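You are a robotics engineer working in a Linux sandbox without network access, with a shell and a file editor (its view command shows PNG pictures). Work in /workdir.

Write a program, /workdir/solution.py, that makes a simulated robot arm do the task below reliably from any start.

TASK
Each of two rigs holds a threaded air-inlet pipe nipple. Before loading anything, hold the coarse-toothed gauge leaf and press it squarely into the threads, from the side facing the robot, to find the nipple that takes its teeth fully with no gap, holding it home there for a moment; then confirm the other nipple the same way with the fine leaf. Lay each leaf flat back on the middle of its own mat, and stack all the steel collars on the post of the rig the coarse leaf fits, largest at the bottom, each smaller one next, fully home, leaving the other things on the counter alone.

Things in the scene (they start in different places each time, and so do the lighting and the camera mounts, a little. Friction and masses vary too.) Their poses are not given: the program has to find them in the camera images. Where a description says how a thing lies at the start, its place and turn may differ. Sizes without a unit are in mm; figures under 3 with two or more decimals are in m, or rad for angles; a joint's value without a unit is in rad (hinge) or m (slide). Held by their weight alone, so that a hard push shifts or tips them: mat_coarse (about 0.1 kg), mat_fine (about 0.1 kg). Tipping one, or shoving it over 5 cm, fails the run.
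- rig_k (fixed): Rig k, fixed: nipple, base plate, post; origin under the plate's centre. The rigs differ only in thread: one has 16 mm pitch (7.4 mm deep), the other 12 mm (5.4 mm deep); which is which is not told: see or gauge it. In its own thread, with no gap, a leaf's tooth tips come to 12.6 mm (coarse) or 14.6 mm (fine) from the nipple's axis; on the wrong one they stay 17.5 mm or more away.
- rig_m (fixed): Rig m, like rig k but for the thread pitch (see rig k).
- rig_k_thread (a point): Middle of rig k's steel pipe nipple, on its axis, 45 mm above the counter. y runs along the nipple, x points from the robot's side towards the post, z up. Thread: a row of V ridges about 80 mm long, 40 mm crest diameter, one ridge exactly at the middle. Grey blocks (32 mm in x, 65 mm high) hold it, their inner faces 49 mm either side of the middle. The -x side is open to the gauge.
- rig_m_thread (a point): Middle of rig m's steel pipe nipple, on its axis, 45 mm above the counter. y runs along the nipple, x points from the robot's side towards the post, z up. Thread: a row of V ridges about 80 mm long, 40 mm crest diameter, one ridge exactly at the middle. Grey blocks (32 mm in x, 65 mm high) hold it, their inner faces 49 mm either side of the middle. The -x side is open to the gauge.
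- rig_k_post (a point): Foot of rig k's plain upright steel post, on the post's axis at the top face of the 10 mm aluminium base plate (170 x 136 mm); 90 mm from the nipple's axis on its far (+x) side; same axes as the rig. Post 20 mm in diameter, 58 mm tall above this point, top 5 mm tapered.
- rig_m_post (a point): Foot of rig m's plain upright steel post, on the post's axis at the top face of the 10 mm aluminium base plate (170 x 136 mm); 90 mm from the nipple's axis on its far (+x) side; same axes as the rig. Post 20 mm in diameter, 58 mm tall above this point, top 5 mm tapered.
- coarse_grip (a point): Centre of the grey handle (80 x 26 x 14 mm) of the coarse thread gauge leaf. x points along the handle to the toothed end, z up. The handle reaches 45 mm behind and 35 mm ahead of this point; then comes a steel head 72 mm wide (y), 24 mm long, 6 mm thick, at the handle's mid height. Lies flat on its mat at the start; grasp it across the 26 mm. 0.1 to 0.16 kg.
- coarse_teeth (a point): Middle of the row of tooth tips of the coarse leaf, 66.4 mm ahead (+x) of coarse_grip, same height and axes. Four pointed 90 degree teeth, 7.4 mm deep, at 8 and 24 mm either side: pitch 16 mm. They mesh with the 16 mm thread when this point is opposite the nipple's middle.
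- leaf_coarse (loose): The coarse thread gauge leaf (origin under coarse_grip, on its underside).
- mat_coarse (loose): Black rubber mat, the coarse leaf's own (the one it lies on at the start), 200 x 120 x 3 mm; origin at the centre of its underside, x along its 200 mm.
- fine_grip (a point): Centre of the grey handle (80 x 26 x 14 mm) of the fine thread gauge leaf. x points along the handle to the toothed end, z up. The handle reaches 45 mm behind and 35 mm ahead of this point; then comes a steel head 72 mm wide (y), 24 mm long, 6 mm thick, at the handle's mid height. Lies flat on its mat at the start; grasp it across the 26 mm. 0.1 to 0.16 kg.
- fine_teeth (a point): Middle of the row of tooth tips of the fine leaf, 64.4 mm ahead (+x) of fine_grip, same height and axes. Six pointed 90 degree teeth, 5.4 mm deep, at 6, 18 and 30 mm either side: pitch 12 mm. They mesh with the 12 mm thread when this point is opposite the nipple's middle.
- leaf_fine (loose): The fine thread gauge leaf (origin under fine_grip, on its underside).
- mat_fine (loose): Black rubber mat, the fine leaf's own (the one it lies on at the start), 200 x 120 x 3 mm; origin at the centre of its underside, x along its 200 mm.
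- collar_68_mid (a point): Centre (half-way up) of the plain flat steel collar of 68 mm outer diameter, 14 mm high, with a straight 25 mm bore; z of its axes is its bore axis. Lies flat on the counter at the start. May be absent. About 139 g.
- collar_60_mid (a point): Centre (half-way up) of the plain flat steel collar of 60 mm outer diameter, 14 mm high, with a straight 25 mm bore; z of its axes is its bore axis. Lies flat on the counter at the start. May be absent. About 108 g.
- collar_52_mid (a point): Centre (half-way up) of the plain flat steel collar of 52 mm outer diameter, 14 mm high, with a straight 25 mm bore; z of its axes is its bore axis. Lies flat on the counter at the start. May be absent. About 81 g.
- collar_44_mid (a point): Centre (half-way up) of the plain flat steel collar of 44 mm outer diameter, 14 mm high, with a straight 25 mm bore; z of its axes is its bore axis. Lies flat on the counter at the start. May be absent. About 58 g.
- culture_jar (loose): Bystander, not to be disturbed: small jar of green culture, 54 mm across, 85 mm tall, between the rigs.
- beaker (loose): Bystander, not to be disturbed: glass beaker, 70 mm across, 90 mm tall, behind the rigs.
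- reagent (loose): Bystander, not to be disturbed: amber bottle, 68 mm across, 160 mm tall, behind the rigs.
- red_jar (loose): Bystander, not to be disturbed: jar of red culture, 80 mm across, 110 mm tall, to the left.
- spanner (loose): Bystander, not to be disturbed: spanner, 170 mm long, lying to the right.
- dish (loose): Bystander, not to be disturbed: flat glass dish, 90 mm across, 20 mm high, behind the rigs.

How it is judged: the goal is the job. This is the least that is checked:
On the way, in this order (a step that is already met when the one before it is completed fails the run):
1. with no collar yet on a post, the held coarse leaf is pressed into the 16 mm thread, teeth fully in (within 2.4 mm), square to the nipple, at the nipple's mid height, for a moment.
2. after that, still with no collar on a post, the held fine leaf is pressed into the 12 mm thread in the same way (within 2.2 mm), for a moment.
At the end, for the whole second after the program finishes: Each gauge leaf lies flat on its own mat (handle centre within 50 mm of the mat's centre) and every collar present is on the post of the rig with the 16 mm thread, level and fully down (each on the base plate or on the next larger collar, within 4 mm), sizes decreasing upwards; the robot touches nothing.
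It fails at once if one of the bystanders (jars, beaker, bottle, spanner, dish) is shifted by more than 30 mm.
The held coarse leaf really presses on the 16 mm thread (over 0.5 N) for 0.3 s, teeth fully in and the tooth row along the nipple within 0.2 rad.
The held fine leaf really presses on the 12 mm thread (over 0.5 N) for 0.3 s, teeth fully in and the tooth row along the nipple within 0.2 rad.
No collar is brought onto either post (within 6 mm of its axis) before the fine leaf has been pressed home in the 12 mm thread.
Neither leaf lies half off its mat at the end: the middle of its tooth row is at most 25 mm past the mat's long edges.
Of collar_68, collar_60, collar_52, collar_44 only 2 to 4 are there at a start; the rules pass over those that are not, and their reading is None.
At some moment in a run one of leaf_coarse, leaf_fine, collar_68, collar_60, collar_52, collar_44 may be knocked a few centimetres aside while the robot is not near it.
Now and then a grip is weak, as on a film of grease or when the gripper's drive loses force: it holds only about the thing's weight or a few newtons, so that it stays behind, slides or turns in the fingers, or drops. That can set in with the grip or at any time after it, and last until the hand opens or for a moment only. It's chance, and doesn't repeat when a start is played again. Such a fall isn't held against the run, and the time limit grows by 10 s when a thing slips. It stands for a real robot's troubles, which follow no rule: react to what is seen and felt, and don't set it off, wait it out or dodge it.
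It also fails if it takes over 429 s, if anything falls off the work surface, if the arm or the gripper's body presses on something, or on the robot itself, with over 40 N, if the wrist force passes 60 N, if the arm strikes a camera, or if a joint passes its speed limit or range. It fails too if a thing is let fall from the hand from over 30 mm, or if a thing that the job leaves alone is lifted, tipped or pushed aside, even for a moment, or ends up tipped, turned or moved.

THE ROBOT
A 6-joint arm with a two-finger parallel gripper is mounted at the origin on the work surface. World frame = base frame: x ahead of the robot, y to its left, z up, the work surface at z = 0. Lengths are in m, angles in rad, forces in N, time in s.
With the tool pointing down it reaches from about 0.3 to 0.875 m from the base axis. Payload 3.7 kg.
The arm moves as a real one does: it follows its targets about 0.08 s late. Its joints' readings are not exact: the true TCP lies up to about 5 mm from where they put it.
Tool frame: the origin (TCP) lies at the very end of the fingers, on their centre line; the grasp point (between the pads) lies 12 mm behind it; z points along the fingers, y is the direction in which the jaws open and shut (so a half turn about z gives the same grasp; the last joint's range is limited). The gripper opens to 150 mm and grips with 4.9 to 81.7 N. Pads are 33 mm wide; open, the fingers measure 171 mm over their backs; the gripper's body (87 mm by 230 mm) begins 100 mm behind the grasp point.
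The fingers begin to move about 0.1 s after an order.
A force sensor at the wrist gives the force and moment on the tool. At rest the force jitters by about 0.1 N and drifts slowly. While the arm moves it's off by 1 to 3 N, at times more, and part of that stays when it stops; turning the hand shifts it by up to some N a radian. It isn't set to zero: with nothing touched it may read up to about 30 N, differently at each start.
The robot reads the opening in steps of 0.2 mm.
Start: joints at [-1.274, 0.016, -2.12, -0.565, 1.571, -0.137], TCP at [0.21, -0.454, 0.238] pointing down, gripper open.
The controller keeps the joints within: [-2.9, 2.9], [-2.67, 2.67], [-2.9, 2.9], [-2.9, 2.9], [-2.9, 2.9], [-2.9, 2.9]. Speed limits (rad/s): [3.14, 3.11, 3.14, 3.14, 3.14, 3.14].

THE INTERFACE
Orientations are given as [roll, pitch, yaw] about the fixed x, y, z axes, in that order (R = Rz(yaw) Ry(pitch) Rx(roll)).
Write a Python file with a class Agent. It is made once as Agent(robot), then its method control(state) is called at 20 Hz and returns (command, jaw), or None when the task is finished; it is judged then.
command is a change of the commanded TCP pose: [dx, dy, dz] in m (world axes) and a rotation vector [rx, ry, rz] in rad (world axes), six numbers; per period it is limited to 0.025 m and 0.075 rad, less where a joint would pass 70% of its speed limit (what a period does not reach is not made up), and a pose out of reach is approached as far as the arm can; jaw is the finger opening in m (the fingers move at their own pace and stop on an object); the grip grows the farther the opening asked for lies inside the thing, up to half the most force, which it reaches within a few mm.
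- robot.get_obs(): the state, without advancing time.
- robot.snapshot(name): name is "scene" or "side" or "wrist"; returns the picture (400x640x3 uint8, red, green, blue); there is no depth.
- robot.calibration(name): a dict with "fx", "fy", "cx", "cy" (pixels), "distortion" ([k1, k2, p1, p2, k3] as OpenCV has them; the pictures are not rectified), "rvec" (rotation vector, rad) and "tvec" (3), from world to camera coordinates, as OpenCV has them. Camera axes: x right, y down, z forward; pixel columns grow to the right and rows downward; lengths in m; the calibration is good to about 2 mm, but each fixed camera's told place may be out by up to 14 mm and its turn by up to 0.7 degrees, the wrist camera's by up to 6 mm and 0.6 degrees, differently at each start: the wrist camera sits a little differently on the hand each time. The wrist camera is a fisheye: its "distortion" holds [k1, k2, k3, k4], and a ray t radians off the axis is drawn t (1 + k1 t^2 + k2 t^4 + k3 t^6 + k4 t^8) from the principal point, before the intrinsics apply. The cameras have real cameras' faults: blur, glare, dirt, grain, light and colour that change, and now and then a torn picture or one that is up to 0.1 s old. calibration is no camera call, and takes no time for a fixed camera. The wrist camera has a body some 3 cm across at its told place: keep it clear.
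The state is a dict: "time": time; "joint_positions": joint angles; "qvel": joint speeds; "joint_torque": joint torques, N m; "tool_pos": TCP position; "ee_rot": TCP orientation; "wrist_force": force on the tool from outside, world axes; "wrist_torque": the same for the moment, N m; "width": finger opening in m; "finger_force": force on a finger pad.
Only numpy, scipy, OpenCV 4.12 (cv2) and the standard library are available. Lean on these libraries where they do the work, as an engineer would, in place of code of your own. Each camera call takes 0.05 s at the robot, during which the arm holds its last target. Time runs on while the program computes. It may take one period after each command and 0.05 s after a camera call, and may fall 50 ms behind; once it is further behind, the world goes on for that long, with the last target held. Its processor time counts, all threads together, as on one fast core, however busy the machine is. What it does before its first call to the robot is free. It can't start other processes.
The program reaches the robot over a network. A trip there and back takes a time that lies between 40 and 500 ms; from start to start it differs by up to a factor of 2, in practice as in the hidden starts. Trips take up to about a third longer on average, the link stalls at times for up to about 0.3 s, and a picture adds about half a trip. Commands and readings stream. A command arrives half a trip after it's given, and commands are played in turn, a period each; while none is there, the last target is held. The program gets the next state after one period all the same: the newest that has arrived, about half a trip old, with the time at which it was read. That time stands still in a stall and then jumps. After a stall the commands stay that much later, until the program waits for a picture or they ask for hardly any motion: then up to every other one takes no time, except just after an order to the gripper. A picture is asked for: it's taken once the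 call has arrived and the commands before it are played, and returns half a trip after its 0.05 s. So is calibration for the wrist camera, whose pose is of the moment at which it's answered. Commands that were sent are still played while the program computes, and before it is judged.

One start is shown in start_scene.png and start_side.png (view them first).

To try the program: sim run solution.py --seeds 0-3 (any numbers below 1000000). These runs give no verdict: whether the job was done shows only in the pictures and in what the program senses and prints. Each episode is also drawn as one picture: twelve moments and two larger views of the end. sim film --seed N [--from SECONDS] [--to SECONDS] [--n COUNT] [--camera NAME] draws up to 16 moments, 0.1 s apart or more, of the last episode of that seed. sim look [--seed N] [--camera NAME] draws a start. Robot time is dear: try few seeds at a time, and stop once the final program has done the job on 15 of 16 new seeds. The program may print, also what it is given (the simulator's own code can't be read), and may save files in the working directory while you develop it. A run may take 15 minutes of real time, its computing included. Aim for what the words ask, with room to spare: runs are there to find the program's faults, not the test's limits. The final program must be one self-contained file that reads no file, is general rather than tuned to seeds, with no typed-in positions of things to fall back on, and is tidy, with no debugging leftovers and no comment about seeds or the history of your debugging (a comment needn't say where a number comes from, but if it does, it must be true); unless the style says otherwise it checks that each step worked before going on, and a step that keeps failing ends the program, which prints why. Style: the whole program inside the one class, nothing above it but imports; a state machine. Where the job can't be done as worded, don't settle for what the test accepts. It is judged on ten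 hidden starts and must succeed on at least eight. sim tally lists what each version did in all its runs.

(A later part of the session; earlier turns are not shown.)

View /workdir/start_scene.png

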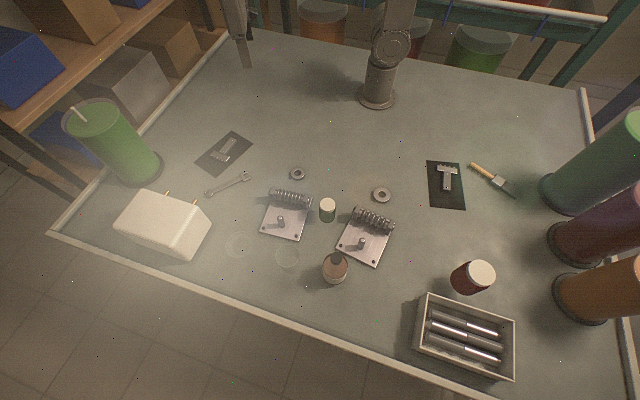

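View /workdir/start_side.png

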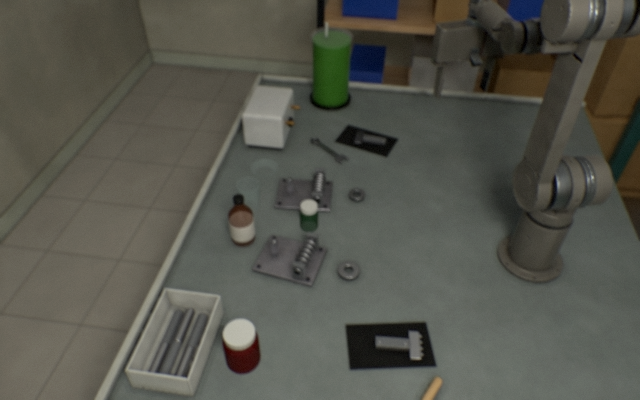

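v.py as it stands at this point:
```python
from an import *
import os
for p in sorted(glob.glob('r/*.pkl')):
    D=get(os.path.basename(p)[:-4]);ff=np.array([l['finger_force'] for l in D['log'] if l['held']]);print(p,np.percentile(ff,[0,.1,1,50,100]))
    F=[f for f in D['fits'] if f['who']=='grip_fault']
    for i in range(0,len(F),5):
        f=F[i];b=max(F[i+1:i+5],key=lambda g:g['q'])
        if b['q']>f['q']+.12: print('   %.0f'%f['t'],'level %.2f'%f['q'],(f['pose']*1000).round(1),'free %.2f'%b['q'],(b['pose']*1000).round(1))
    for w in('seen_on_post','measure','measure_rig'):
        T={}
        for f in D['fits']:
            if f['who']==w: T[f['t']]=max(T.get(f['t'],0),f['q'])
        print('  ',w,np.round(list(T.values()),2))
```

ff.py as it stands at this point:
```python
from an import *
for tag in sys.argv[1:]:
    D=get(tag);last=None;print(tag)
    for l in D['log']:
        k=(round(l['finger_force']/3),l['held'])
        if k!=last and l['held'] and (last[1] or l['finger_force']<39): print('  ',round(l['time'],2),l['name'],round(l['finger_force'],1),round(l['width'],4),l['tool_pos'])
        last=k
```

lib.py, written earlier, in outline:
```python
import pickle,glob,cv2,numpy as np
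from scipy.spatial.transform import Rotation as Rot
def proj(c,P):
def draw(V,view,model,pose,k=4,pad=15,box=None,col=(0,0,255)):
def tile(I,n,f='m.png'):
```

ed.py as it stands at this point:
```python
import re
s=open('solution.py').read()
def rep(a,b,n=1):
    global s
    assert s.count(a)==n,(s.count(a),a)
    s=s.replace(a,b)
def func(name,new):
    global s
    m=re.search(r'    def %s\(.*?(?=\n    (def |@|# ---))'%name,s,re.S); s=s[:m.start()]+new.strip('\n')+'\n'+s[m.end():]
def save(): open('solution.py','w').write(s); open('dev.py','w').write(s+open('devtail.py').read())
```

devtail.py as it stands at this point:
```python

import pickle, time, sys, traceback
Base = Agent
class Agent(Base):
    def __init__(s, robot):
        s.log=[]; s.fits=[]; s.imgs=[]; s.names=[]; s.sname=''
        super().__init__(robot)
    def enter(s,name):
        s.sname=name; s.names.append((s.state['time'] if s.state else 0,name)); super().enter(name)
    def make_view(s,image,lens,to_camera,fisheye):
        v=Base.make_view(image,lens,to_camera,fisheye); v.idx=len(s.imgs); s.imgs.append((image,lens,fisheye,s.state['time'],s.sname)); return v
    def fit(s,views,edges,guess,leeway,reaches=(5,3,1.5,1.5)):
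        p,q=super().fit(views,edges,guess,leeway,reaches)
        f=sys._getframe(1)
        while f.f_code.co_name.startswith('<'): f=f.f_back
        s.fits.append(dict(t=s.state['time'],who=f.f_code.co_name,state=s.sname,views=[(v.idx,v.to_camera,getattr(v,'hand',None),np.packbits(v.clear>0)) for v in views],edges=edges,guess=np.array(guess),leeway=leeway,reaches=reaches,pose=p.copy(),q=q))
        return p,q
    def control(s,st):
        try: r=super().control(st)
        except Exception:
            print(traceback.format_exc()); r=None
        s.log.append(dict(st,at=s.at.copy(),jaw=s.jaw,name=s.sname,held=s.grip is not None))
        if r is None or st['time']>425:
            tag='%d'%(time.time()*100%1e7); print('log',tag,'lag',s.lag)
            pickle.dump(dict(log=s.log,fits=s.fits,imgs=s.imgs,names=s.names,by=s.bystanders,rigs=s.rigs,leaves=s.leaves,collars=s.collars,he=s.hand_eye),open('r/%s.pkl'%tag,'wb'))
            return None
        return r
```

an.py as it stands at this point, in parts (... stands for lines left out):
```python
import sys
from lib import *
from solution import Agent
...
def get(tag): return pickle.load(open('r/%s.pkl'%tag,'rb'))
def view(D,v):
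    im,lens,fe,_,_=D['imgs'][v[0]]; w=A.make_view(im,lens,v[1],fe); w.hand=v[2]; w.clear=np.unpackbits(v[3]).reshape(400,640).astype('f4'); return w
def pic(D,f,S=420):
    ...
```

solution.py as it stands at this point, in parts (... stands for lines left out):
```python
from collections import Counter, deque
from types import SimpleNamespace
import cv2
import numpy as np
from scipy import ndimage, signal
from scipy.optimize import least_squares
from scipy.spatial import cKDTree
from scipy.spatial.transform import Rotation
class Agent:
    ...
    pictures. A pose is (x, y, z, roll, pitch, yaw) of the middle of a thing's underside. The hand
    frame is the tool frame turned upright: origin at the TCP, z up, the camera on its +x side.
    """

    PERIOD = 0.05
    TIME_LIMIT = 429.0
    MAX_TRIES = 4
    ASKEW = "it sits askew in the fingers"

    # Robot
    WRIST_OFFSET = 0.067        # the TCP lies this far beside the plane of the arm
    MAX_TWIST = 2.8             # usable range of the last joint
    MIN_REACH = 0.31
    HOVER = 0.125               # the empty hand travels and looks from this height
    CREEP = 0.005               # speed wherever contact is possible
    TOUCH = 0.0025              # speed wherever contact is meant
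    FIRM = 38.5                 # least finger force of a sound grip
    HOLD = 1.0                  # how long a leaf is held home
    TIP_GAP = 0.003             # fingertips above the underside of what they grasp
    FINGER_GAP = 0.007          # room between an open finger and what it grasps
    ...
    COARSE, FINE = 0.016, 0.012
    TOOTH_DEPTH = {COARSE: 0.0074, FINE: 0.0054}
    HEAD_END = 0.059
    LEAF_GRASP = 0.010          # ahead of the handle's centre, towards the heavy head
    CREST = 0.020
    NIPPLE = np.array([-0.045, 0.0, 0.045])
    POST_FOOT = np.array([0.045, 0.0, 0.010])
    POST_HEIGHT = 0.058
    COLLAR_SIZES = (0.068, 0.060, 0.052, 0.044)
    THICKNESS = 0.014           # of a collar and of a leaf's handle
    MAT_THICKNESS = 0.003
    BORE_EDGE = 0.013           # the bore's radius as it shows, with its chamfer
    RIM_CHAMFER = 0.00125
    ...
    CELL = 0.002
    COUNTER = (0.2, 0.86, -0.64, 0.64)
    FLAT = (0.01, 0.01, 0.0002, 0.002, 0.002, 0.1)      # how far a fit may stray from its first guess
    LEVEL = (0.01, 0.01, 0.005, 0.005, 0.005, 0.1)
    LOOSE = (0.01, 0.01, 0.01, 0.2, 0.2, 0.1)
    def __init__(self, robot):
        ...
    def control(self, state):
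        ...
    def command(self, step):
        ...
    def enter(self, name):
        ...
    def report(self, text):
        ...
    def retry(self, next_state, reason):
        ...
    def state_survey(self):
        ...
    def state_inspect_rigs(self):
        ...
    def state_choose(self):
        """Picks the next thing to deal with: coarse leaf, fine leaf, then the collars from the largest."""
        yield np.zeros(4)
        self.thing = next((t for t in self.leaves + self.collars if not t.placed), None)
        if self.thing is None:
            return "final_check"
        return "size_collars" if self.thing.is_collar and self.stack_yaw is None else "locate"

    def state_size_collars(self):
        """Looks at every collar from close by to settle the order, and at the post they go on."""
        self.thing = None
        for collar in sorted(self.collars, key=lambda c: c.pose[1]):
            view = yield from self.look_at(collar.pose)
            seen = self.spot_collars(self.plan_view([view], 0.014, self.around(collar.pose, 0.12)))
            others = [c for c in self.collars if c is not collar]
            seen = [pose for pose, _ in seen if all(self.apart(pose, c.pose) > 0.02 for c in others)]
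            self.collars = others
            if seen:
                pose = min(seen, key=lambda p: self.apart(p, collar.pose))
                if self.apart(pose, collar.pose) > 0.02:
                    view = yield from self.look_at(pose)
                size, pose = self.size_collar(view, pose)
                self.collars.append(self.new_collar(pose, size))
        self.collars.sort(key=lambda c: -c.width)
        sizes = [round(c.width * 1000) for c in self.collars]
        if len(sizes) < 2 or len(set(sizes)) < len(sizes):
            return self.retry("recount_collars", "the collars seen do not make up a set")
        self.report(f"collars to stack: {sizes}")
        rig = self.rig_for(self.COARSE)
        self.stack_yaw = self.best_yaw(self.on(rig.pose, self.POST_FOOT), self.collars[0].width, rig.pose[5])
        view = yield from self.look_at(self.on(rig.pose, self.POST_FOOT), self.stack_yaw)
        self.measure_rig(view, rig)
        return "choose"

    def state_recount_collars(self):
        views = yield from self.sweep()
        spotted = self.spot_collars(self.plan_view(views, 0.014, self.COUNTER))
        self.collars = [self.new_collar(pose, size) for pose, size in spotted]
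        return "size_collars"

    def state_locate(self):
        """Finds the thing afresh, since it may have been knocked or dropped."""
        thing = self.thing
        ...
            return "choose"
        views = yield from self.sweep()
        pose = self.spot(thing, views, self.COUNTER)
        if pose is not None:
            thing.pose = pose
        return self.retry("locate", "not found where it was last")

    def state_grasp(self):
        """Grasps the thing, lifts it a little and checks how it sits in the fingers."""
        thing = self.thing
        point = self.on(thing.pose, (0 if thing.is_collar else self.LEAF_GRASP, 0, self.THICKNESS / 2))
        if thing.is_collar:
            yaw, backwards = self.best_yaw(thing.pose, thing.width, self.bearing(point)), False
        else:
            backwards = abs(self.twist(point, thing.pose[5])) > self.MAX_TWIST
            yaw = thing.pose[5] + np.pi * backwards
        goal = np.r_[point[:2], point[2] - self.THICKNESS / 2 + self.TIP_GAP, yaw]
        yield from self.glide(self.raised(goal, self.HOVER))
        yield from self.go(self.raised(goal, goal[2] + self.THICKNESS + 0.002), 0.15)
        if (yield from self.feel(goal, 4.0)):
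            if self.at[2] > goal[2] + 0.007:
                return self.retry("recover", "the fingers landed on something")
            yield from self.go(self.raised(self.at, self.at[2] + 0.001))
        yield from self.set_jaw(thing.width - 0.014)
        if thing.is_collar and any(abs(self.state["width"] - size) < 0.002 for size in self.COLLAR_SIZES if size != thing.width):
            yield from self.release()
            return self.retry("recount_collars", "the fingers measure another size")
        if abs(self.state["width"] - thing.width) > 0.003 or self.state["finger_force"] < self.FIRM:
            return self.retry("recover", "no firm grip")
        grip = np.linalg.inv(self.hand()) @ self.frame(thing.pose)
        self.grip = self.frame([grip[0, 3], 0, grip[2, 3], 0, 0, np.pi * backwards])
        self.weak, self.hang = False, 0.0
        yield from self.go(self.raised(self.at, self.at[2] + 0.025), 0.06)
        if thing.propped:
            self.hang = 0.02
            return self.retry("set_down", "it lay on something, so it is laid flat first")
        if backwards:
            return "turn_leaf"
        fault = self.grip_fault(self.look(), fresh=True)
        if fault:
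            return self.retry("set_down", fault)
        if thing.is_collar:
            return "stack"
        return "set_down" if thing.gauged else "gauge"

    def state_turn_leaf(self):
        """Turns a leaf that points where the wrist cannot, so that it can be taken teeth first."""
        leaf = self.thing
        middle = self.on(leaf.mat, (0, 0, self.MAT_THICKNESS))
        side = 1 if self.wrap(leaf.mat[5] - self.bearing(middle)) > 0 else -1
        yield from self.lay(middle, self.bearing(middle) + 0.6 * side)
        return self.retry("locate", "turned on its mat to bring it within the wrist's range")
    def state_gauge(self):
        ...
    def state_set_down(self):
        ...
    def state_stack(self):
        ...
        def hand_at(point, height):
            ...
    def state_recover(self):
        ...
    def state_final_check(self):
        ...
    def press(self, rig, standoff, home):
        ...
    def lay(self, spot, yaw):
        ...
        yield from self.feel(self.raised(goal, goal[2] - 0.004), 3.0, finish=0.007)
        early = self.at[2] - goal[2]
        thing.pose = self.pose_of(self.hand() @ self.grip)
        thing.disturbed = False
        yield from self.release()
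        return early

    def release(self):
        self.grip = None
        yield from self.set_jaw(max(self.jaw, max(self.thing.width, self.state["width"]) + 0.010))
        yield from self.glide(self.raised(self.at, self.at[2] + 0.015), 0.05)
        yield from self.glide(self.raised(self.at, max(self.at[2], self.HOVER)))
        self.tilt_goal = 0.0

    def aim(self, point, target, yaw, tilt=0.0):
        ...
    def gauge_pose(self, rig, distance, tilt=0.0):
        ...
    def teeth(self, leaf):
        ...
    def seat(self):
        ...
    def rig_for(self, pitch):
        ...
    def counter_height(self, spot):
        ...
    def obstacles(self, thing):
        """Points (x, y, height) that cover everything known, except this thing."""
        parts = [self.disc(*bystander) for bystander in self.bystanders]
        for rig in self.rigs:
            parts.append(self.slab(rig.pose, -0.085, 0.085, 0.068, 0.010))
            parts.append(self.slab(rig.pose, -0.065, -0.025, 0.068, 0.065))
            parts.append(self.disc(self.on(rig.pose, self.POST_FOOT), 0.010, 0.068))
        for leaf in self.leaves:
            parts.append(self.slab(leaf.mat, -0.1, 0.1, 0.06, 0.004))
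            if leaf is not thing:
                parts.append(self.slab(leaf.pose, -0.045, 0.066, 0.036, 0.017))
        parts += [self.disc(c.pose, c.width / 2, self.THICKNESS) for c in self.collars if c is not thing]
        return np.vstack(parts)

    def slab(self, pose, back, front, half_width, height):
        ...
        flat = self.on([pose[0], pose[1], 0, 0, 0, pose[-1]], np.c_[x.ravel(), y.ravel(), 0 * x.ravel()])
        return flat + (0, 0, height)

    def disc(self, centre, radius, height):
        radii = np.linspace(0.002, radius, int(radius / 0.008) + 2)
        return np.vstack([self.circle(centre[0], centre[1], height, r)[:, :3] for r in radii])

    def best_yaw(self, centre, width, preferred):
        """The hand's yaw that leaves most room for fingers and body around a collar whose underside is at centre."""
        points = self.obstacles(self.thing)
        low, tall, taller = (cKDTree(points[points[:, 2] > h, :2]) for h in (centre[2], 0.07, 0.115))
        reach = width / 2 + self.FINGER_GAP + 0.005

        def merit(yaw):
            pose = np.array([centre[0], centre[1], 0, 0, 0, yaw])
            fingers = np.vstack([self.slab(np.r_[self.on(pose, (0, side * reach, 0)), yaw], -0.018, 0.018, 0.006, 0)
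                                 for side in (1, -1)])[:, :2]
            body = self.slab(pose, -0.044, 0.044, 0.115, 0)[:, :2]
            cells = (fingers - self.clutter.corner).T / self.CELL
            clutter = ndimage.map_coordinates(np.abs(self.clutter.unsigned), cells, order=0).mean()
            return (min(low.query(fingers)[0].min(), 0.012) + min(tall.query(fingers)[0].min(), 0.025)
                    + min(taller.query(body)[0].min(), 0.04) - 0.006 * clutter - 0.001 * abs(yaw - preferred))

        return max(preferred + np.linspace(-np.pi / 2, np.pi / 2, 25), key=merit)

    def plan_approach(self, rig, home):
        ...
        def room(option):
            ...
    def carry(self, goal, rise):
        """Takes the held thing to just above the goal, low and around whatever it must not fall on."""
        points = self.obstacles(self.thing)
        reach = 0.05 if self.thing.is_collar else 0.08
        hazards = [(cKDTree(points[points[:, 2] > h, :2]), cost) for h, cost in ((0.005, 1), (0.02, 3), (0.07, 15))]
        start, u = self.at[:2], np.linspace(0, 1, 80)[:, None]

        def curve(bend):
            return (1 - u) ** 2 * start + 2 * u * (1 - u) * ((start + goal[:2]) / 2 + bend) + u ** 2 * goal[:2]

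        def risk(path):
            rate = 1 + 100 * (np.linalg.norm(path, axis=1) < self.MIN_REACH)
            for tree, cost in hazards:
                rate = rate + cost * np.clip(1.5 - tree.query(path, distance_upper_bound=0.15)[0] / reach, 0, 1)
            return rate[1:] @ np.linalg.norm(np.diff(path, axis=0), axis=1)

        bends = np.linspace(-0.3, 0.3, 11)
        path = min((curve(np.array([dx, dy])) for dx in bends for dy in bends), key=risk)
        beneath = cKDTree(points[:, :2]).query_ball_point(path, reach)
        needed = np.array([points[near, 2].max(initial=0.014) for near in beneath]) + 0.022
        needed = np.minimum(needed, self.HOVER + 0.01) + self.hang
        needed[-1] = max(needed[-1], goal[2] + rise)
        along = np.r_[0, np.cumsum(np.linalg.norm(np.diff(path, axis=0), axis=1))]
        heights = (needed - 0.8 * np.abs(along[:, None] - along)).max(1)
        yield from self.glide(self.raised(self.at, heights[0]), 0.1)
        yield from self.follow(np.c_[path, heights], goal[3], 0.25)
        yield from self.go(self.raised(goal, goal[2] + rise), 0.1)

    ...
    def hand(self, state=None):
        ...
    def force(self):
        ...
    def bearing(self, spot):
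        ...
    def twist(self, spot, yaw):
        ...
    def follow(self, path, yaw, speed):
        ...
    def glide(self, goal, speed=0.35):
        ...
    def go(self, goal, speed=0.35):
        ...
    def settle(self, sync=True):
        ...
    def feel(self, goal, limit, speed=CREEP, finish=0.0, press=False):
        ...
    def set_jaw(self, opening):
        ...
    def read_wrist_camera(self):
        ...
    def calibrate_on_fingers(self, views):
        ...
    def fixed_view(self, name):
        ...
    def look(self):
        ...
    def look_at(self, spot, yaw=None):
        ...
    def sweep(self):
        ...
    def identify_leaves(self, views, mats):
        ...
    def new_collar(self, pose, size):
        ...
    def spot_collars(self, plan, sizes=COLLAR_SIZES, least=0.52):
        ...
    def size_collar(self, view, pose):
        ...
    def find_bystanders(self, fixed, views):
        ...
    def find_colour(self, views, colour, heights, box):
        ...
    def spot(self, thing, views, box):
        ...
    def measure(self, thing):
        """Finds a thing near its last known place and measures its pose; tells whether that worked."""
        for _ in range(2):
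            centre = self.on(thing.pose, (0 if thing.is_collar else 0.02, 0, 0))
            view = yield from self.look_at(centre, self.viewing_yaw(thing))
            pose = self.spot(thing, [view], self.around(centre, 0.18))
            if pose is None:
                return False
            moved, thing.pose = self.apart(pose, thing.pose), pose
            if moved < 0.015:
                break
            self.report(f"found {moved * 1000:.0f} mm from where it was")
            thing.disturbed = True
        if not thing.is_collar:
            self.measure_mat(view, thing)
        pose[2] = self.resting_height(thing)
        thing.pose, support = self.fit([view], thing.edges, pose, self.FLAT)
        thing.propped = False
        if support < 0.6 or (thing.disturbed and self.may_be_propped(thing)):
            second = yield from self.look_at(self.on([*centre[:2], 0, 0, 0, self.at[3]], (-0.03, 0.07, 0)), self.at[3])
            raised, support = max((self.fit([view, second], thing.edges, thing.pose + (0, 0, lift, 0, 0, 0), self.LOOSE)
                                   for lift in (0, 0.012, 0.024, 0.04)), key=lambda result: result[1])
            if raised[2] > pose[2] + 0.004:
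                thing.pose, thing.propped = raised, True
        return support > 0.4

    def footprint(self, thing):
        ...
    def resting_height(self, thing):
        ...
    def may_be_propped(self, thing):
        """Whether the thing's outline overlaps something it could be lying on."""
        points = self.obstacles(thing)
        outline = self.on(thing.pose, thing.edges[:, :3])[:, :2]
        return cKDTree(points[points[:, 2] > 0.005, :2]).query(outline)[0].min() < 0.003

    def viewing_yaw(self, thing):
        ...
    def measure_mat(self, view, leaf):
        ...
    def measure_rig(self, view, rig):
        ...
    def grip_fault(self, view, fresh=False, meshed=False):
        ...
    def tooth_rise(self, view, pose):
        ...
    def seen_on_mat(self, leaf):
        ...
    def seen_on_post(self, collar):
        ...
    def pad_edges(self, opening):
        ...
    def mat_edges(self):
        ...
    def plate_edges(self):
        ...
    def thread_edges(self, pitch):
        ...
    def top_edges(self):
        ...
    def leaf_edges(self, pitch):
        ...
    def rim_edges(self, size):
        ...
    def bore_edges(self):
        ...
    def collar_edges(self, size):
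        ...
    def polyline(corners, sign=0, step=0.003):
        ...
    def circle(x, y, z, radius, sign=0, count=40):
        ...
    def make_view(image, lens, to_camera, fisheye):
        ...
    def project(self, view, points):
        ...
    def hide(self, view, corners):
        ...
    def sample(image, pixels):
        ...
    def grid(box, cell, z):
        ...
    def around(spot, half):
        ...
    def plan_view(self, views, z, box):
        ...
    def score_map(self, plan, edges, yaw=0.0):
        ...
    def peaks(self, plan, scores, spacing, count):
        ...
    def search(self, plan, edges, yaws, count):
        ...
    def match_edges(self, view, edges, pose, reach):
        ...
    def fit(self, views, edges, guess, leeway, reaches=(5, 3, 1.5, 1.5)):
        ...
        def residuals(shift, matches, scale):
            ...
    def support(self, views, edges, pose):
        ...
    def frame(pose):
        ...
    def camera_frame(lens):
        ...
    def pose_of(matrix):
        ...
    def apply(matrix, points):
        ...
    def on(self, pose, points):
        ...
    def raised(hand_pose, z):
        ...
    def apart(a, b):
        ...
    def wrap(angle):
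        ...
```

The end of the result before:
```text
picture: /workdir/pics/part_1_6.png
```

```bash
cd /workdir; cat > v.py <<'E'
from an import *
for tag,a,b in(('2727252',259.5,261.8),('2722368',177.5,179.8)):
    for l in get(tag)['log'][::2]:
        if a<l['time']<b: print(round(l['time'],2),l['name'],l['tool_pos'],l['wrist_force'].round(1),round(l['jaw'],3),round(l['width'],4),round(l['finger_force'],1))
E
python3 v.py
```

View /workdir/pics/part_1_6.png

```text
259.57 grasp [ 0.4137 -0.1095  0.0084] [ 0.8 -0.7  5.6] 0.074 0.0741 0.0
259.68 grasp [ 0.4138 -0.1095  0.0079] [ 0.7 -0.2  5.8] 0.074 0.0741 0.0
259.77 grasp [ 0.4138 -0.1095  0.0075] [ 0.7 -0.3  5.4] 0.074 0.0741 0.0
259.88 grasp [ 0.4138 -0.1095  0.0069] [ 0.6 -0.4  5.4] 0.074 0.0741 0.0
259.98 grasp [ 0.4138 -0.1096  0.0065] [ 0.7 -0.   5.3] 0.074 0.0741 0.0
260.07 grasp [ 0.4138 -0.1095  0.006 ] [ 1.2 -0.2  5.4] 0.074 0.0741 0.0
260.18 grasp [ 0.4138 -0.1096  0.0054] [1.2 0.1 5.3] 0.074 0.0741 0.0
260.28 grasp [ 0.4138 -0.1096  0.0049] [1.  0.2 5.3] 0.074 0.0741 0.0
260.38 grasp [ 0.4137 -0.1095  0.0045] [1.  0.4 5.3] 0.074 0.0741 0.0
260.48 grasp [ 0.4137 -0.1095  0.0045] [ 1.2 -0.1  5.4] 0.046 0.0741 0.0
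260.58 grasp [ 0.4137 -0.1095  0.0045] [ 1.  -0.1  5.7] 0.046 0.0741 0.0
260.68 grasp [ 0.4137 -0.1095  0.0045] [1.  0.1 5.2] 0.046 0.0741 0.0
260.78 grasp [ 0.4137 -0.1095  0.0045] [ 1.3 -0.3  5.3] 0.046 0.0741 0.0
260.88 grasp [ 0.4137 -0.1095  0.0045] [ 1.2 -0.2  5.7] 0.046 0.069 0.0
260.98 grasp [ 0.4137 -0.1095  0.0045] [ 1.2 -0.2  5.7] 0.046 0.0597 40.9
261.07 grasp [ 0.4137 -0.1095  0.0045] [1.  0.1 5.5] 0.046 0.0597 40.8
261.18 grasp [ 0.4137 -0.1095  0.0045] [ 0.8 -0.1  5.9] 0.046 0.0583 11.8
261.27 grasp [ 0.4137 -0.1095  0.0045] [ 1.1 -0.4  5.5] 0.046 0.0583 7.1
261.38 recover [ 0.4137 -0.1095  0.0045] [0.9 0.  5.7] 0.046 0.0583 7.1
261.48 recover [ 0.4137 -0.1095  0.0045] [ 1.  -0.1  5.6] 0.046 0.0583 7.1
261.58 recover [ 0.4137 -0.1095  0.0045] [0.7 0.  5.5] 0.046 0.0583 7.1
261.68 recover [ 0.4137 -0.1095  0.0045] [ 1.  -0.3  5.8] 0.07 0.0583 7.1
261.78 recover [ 0.4137 -0.1095  0.0045] [ 1.  -0.1  5.5] 0.07 0.0583 7.1
177.54 grasp [0.5967 0.0764 0.0194] [-4.5 -1.  -5. ] 0.082 0.082 0.0
177.63 grasp [0.5967 0.0764 0.0189] [-4.6 -0.9 -5. ] 0.082 0.082 0.0
177.71 grasp [0.5967 0.0764 0.0185] [-4.2 -0.9 -5.3] 0.082 0.082 0.0
177.71 grasp [0.5967 0.0764 0.0185] [-4.2 -0.9 -5.3] 0.082 0.082 0.0
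177.94 grasp [0.5967 0.0764 0.0174] [-4.5 -1.2 -5.1] 0.082 0.082 0.0
178.05 grasp [0.5967 0.0764 0.0173] [-4.3 -0.6 -5.2] 0.082 0.082 0.0
178.13 grasp [0.5968 0.0764 0.0171] [-4.4 -0.7 -4.8] 0.082 0.082 0.0
178.25 grasp [0.5968 0.0764 0.0164] [-4.3 -0.8 -5.1] 0.082 0.082 0.0
178.35 grasp [0.5967 0.0764 0.0159] [-4.7 -1.1 -5.6] 0.082 0.082 0.0
178.45 grasp [0.5967 0.0764 0.0159] [-4.7 -0.9 -5.3] 0.054 0.082 0.0
178.55 grasp [0.5967 0.0764 0.0159] [-4.5 -1.1 -5.5] 0.054 0.082 0.0
178.65 grasp [0.5967 0.0765 0.0159] [-4.3 -1.3 -5.3] 0.054 0.082 0.0
178.74 grasp [0.5967 0.0765 0.0159] [-4.3 -1.2 -5.2] 0.054 0.082 0.0
178.84 grasp [0.5967 0.0766 0.0159] [-4.4 -1.2 -5.1] 0.054 0.0759 0.0
178.94 grasp [0.5967 0.0766 0.0159] [-4.2 -1.2 -5.4] 0.054 0.0676 40.9
179.04 grasp [0.5967 0.0766 0.0159] [-4.4 -1.1 -5.1] 0.054 0.0676 40.8
179.15 grasp [0.5967 0.0766 0.0159] [-4.3 -0.8 -4.8] 0.054 0.066 34.1
179.22 grasp [0.5967 0.0766 0.0159] [-4.5 -1.2 -5. ] 0.054 0.066 33.8
179.35 recover [0.5967 0.0766 0.0159] [-4.4 -1.1 -5.4] 0.054 0.066 33.7
179.45 recover [0.5967 0.0766 0.0159] [-4.6 -1.1 -5.2] 0.054 0.066 33.7
179.55 recover [0.5967 0.0766 0.0159] [-4.4 -1.  -5.2] 0.054 0.066 33.7
179.65 recover [0.5967 0.0766 0.0159] [-4.3 -1.  -5.1] 0.078 0.066 33.7
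179.74 recover [0.5967 0.0766 0.0159] [-4.5 -1.1 -5.1] 0.078 0.066 33.7
```

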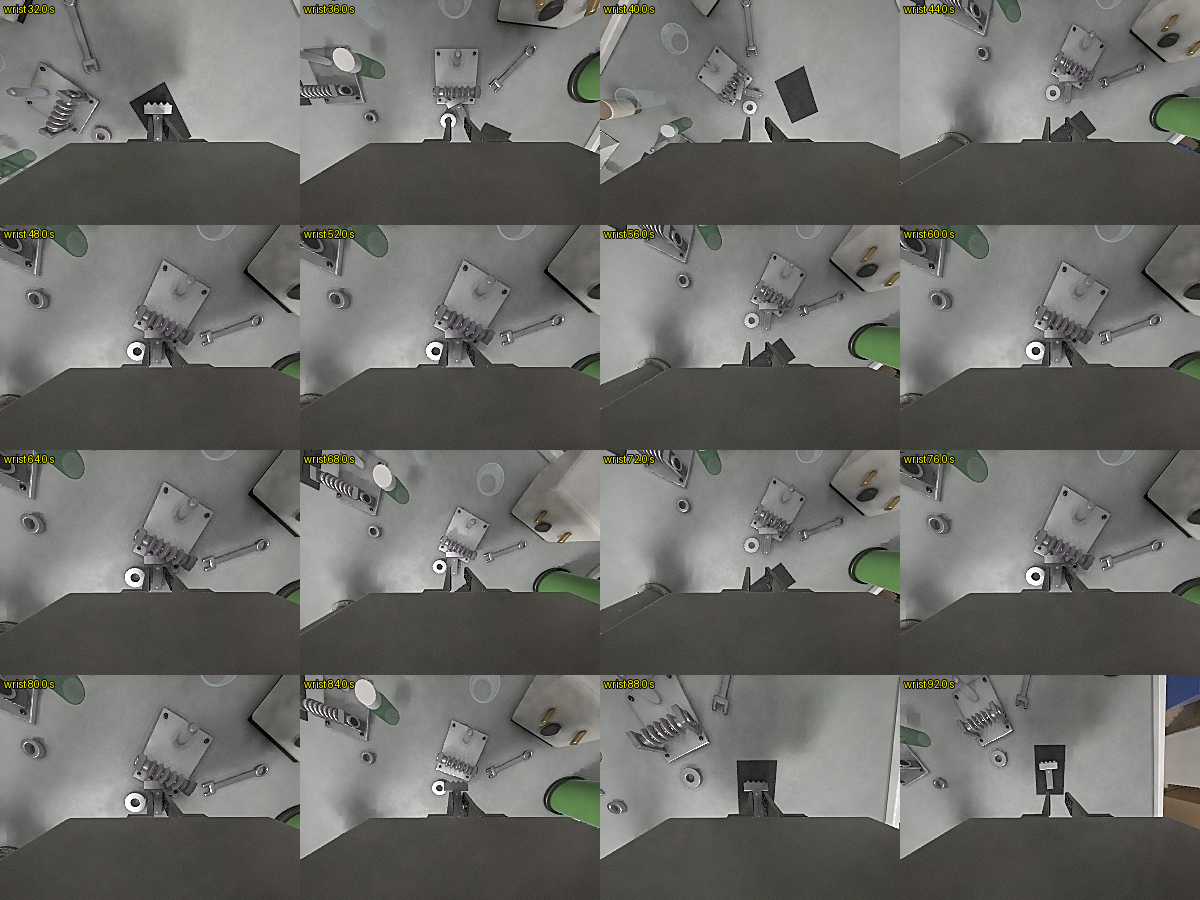

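```bash
cd /workdir; cat > e4.py <<'E'
from ed import *
func('state_size_collars','''
    def state_size_collars(self):
        """Looks at every loose collar from close by to settle the order, and at the post they go on."""
        self.thing = None
        for collar in sorted((c for c in self.collars if not c.placed), key=lambda c: c.pose[1]):
            view = yield from self.look_at(collar.pose)
            self.collars = [c for c in self.collars if c is not collar]
            seen = [pose for pose, _ in self.spot_collars(self.plan_view([view], 0.014, self.around(collar.pose, 0.18)))
                    if all(self.apart(pose, other.pose) > 0.02 for other in self.collars)]
            if not seen:
                if not self.failures[None, self.MISSING]:
                    return self.retry("recount_collars", self.MISSING)
                continue
            pose = min(seen, key=lambda p: self.apart(p, collar.pose))
            if self.apart(pose, collar.pose) > 0.015:
                self.report(f"a collar lies {self.apart(pose, collar.pose) * 1000:.0f} mm from where it was")
                view = yield from self.look_at(pose)
            size, pose = self.size_collar(view, pose)
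            self.collars.append(self.new_collar(pose, size))
        self.collars.sort(key=lambda c: (not c.placed, -c.width))
        sizes = [round(c.width * 1000) for c in self.collars]
        if len(sizes) < 2 or max(np.diff(sizes)) >= 0:
            return self.retry("recount_collars", "the collars seen do not make up a set")
        self.report(f"collars to stack: {sizes}")
        rig = self.rig_for(self.COARSE)
        self.stack_yaw = self.best_yaw(self.seat() + (0, 0, 4 * self.THICKNESS * 0), self.collars[0].width, rig.pose[5])
        view = yield from self.look_at(self.seat(), self.stack_yaw)
        self.measure_rig(view, rig)
        return "choose"
'''.replace(" + (0, 0, 4 * self.THICKNESS * 0)",""))
rep("""    def state_recount_collars(self):
""","""    def state_recount_collars(self):
        \"\"\"Searches the whole counter again for the collars not yet stacked.\"\"\"
""")
rep("""        self.collars = [self.new_collar(pose, size) for pose, size in spotted]""","""        self.collars = [c for c in self.collars if c.placed] + [self.new_collar(pose, size) for pose, size in spotted]""")
rep("""    ASKEW = "it sits askew in the fingers"\n""","""    ASKEW = "it sits askew in the fingers"\n    MISSING = "a collar is not where it was seen"\n""")
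func('state_grasp','''
    def state_grasp(self):
        """Grasps the thing, lifts it a little and checks how it sits in the fingers."""
        thing = self.thing
        along = 0.0 if thing.is_collar else self.place_on_handle(thing)
        point = self.on(thing.pose, (along, 0, self.THICKNESS / 2))
        backwards = not thing.is_collar and abs(self.twist(point, thing.pose[5])) > self.MAX_TWIST
        yaw = self.best_yaw(thing.pose, thing.width, self.bearing(point)) if thing.is_collar else thing.pose[5]
        goal = np.r_[point[:2], point[2] - self.THICKNESS / 2 + self.TIP_GAP, yaw + np.pi * backwards]
        yield from self.glide(self.raised(goal, self.HOVER))
        yield from self.go(self.raised(goal, goal[2] + self.THICKNESS + (0.012 if thing.propped else 0.002)), 0.15)
        if (yield from self.feel(goal, 4.0)):
            if self.at[2] > goal[2] + 0.007:
                return self.retry("recover", "the fingers landed on something")
            yield from self.go(self.raised(self.at, self.at[2] + 0.001))
        yield from self.set_jaw(thing.width - 0.014)
        width, firm = self.state["width"], self.state["finger_force"] > self.FIRM
        if firm and thing.is_collar and any(abs(width - size) < 0.002 for size in self.COLLAR_SIZES if size != thing.width):
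            yield from self.release()
            return self.retry("recount_collars", "the fingers measure another size")
        if not firm or abs(width - thing.width) > 0.003:
            return self.retry("recover", "no firm grip")
        grip = np.linalg.inv(self.hand()) @ self.frame(thing.pose)
        self.grip = self.frame([grip[0, 3], 0, grip[2, 3], 0, 0, np.pi * backwards])
        self.weak, self.hang = False, 0.0
        if thing.disturbed:
            yield from self.slide_clear()
        yield from self.go(self.raised(self.at, self.at[2] + 0.025), 0.06)
        if thing.propped or not (thing.is_collar or along == self.LEAF_GRASP):
            self.hang = 0.02
            return self.retry("set_down", "it lay awkwardly, so it is first laid where it can be taken properly")
        if backwards:
            return "turn_leaf"
        fault = self.grip_fault(self.look(), fresh=True)
        if fault:
            return self.retry("set_down", fault)
        if thing.is_collar:
            return "stack"
        return "set_down" if thing.gauged else "gauge"
''')
rep("""    def release(self):""","""    def slide_clear(self):
        \"\"\"Draws a thing just grasped out from under a nipple, by the shortest way that frees it.\"\"\"
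        points = self.obstacles(self.thing)
        tall = cKDTree(points[points[:, 2] > 0.06, :2])
        outline = self.on(self.thing.pose, self.thing.edges[:, :3])[:, :2]
        shifts = [reach * np.array([np.cos(angle), np.sin(angle)]) for reach in np.arange(0, 0.06, 0.004)
                  for angle in np.linspace(0, 2 * np.pi, 32, endpoint=False)]
        shift = next((s for s in shifts if tall.query(outline + s)[0].min() > 0.004), shifts[0])
        if shift.any():
            yield from self.go(self.raised(self.at, self.at[2] + 0.001))
            yield from self.feel(self.at + np.r_[shift, 0, 0], 8.0, 1.5 * self.CREEP)

    def release(self):""")
rep("""    def best_yaw(self""","""    def finger_marks(self, spot, yaw, width):
        \"\"\"Points that cover the two open fingers, seen from above, around a thing of this width.\"\"\"
        reach = width / 2 + self.FINGER_GAP + 0.005
        centres = self.on([spot[0], spot[1], 0, 0, 0, yaw], [(0, reach, 0), (0, -reach, 0)])
        return np.vstack([self.slab(np.r_[centre, yaw], -0.018, 0.018, 0.006, 0) for centre in centres])[:, :2]

    def place_on_handle(self, leaf):
        \"\"\"Where along its handle to grasp a leaf: at its balance point unless something is in the fingers' way.\"\"\"
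        points = self.obstacles(leaf)
        beside = cKDTree(points[points[:, 2] > leaf.pose[2] + 0.002, :2])

        def room(along):
            marks = self.finger_marks(self.on(leaf.pose, (along, 0, 0)), leaf.pose[5], leaf.width)
            return min(beside.query(marks)[0].min(), 0.005)

        return max((self.LEAF_GRASP, -0.005, -0.02, -0.035), key=room)

    def best_yaw(self""")
rep("""        reach = width / 2 + self.FINGER_GAP + 0.005

        def merit(yaw):
            pose = np.array([centre[0], centre[1], 0, 0, 0, yaw])
            fingers = np.vstack([self.slab(np.r_[self.on(pose, (0, side * reach, 0)), yaw], -0.018, 0.018, 0.006, 0)
                                 for side in (1, -1)])[:, :2]
            body = self.slab(pose, -0.044, 0.044, 0.115, 0)[:, :2]
""","""
        def merit(yaw):
            fingers = self.finger_marks(centre, yaw, width)
            body = self.slab(np.r_[centre[:2], yaw], -0.044, 0.044, 0.115, 0)[:, :2]
""")
rep("parts.append(self.slab(leaf.mat, -0.1, 0.1, 0.06, 0.004))","parts.append(self.slab(leaf.mat, -0.1, 0.1, 0.06, self.MAT_THICKNESS))")
rep("""        return np.vstack(parts)

    def slab""","""        return np.vstack(parts) + (0, 0, self.counter_height(self.at))

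    def slab""")
rep("for h in (centre[2], 0.07, 0.115))","for h in (centre[2] + 0.001, 0.075, 0.115))")
rep("((0.005, 1), (0.02, 3), (0.07, 15))","((0.009, 1), (0.025, 3), (0.075, 15))")
rep("points[points[:, 2] > 0.005, :2]).query(outline)","points[points[:, 2] > 0.009, :2]).query(outline)")
rep("max(initial=0.014) for near in beneath]) + 0.022","max(initial=0.016) for near in beneath]) + 0.02")
rep("if raised[2] > pose[2] + 0.004:","if raised[2] > pose[2] + 0.004 or (not thing.is_collar and abs(raised[4]) > 0.06):")
save()
E
python3 e4.py; python3 - <<'E'
s=open('devtail.py').read()
s=s.replace("imgs=s.imgs","imgs=[(cv2.imencode('.jpg',i[0].clip(0,255).astype('u1'),[1,97])[1],)+i[1:] for i in s.imgs]")
open('devtail.py','w').write(s)
s=open('an.py').read()
s=s.replace("w=A.make_view(im,","im=im if im.ndim==3 else cv2.imdecode(im,1); w=A.make_view(im,")
open('an.py','w').write(s)
E
cat solution.py devtail.py > dev.py; time sim run dev.py --seeds 1001-1004
```

```text
seed 1001: ran (258.19 s, 3.17 s of it while the program computed)
  peaks (forces smoothed over 0.04 s; joint_speed as a share of its limit): {'wrist_N': 13.31, 'joint_speed': 0.4}
  printed:
      48.0 s  coarse leaf: gap 0.2 mm, sideways -0.4 mm, skew -0.002 rad, pressing with 7.8 N
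      94.9 s  fine leaf: gap 0.4 mm, sideways -0.4 mm, skew -0.002 rad, pressing with 7.0 N
     115.1 s  a collar lies 46 mm from where it was
     118.7 s  collars to stack: [68, 60, 52, 44]
     148.2 s  68 mm collar: let go 1.0 mm above its seat
     175.8 s  60 mm collar: let go 0.6 mm above its seat
     204.7 s  52 mm collar: let go 0.6 mm above its seat
     231.9 s  44 mm collar: let go 0.6 mm above its seat
     256.1 s  finished
    log 2803335 lag 0.3
seed 1002: ran (245.32 s, 3.63 s of it while the program computed)
  peaks (forces smoothed over 0.04 s; joint_speed as a share of its limit): {'wrist_N': 20.94, 'joint_speed': 0.43}
  printed:
      50.6 s  coarse leaf: gap 0.1 mm, sideways -0.2 mm, skew -0.000 rad, pressing with 6.5 N
     102.7 s  fine leaf: gap 0.5 mm, sideways -0.2 mm, skew -0.001 rad, pressing with 7.3 N
     123.5 s  collars to stack: [52, 44]
     153.0 s  52 mm collar: let go 1.1 mm above its seat
     183.2 s  44 mm collar: let go 1.3 mm above its seat
     199.7 s  found 90 mm from where it was
     201.7 s  the coarse leaf has moved on its mat
     243.2 s  finished
    log 2799585 lag 0.3
seed 1003: ran (265.69 s, 2.92 s of it while the program computed)
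  peaks (forces smoothed over 0.04 s; joint_speed as a share of its limit): {'wrist_N': 19.12, 'joint_speed': 0.39}
  printed:
      52.9 s  coarse leaf: gap -0.2 mm, sideways 0.0 mm, skew 0.001 rad, pressing with 7.8 N
     101.0 s  fine leaf: gap -0.2 mm, sideways 0.2 mm, skew -0.000 rad, pressing with 7.6 N
     124.3 s  a collar lies 72 mm from where it was
     126.1 s  collars to stack: [68, 60, 52, 44]
     158.1 s  68 mm collar: let go 0.9 mm above its seat
     187.2 s  60 mm collar: let go 0.7 mm above its seat
     217.0 s  52 mm collar: let go 0.8 mm above its seat
     243.0 s  44 mm collar: let go 0.4 mm above its seat
     263.5 s  finished
    log 2803929 lag 0.3
seed 1004: ran (247.83 s, 2.96 s of it while the program computed)
  peaks (forces smoothed over 0.04 s; joint_speed as a share of its limit): {'wrist_N': 21.14, 'joint_speed': 0.35}
  printed:
      39.9 s  coarse leaf: it sits askew in the fingers
      91.0 s  coarse leaf: gap 0.5 mm, sideways 0.0 mm, skew -0.000 rad, pressing with 7.7 N
     139.7 s  fine leaf: gap 0.8 mm, sideways 0.3 mm, skew 0.000 rad, pressing with 6.3 N
     159.5 s  a collar lies 42 mm from where it was
     163.4 s  collars to stack: [60, 44]
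     195.4 s  60 mm collar: let go 0.6 mm above its seat
     225.1 s  44 mm collar: let go 0.4 mm above its seat
     245.7 s  finished
    log 2797523 lag 0.3
seed 1001 drawn, picture: /workdir/pics/film_29_1001.png
seed 1002 drawn, picture: /workdir/pics/film_29_1002.png
seed 1003 drawn, picture: /workdir/pics/film_29_1003.png
seed 1004 drawn, picture: /workdir/pics/film_29_1004.png
4 run

real	8m18.719s
user	0m0.048s
sys	0m0.005s
```

```bash
cd /workdir; python3 ff.py 2803335 2799585 2803929 2797523; cat > gg.py <<'E'
from an import *
from types import SimpleNamespace as N
I=[]
for tag in sys.argv[1:]:
  D=get(tag);A.hand_eye=D['he'];o=[]
  for f in [f for f in D['fits'] if f['who']=='grip_fault']:
    w=view(D,f['views'][0]);A.thing=N(edges=f['edges']);leaf=len(f['edges'])>100
    r=A.tooth_rise(w,f['pose'])*1000 if leaf else 0
    o.append('%d:%.2f/x%.1f'%(f['t'],f['q'],f['pose'][0]*1000)+('/%.1f'%r if leaf else ''))
    if f['q']<.45 or not -3<r<5: I.append(pic(D,f))
  print(tag,*o)
if I: tile(I[:12],4,'m2.png')
E
cat > ends.py <<'E'
import sys,glob,os,cv2
from lib import tile
I=[]
for s in sys.argv[1:]:
    f=max(glob.glob('pics/film_*_%s.png'%s),key=os.path.getmtime); im=cv2.imread(f)
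    a=cv2.resize(im[450:675,900:1200][40:190,50:260],None,fx=3,fy=3,interpolation=cv2.INTER_CUBIC); b=im[675:,600:][:,:400]
    o=cv2.hconcat([a,b]); cv2.putText(o,s,(5,25),0,.8,(0,255,255),2); I.append(o)
tile(I,2)
E
python3 gg.py 2803335 2799585 2803929 2797523; python3 ends.py 1001 1002 1003 1004
```

View /workdir/m.png

View /workdir/m2.png

```text
2803335
2799585
2803929
2797523
2803335 31:0.89/x-9.8/0.8 36:0.69/x-9.7/2.2 47:0.81/x-10.0/0.1 78:0.94/x-11.0/0.6 84:0.60/x-10.5/3.0 94:0.56/x-11.5/1.8 132:0.76/x0.1 136:0.65/x-0.2 161:0.86/x0.2 165:0.56/x0.1 190:0.84/x0.4 194:0.54/x0.4 217:0.69/x0.6 223:0.57/x0.4
2799585 30:0.73/x-8.7/0.6 37:0.78/x-8.9/-0.8 50:0.45/x-9.3/3.8 84:0.81/x-11.1/2.2 90:0.63/x-10.6/-1.6 102:0.49/x-11.3/4.2 137:0.80/x0.1 141:0.70/x0.1 167:0.68/x0.0 172:0.69/x0.1 213:0.82/x-9.9/-0.9
2803929 35:0.85/x-10.3/0.1 41:0.67/x-10.1/-0.0 52:0.68/x-10.6/1.0 83:0.82/x-10.7/1.3 90:0.68/x-10.9/1.2 100:0.60/x-10.8/1.3 142:0.58/x0.1 146:0.56/x0.1 171:0.54/x0.2 175:0.57/x0.2 201:0.73/x-0.3 206:0.58/x-0.3 230:0.63/x0.1 234:0.51/x0.0
2797523 32:0.76/x-9.8/0.8 39:0.48/x-9.7/-4.8 72:0.70/x-10.2/2.2 79:0.50/x-10.2/-4.3 91:0.54/x-10.4/6.3 122:0.69/x-10.0/2.9 128:0.40/x-9.5/-2.3 139:0.37/x-9.8/9.0 178:0.55/x0.1 182:0.63/x0.4 209:0.53/x-0.4 213:0.60/x-0.4
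```

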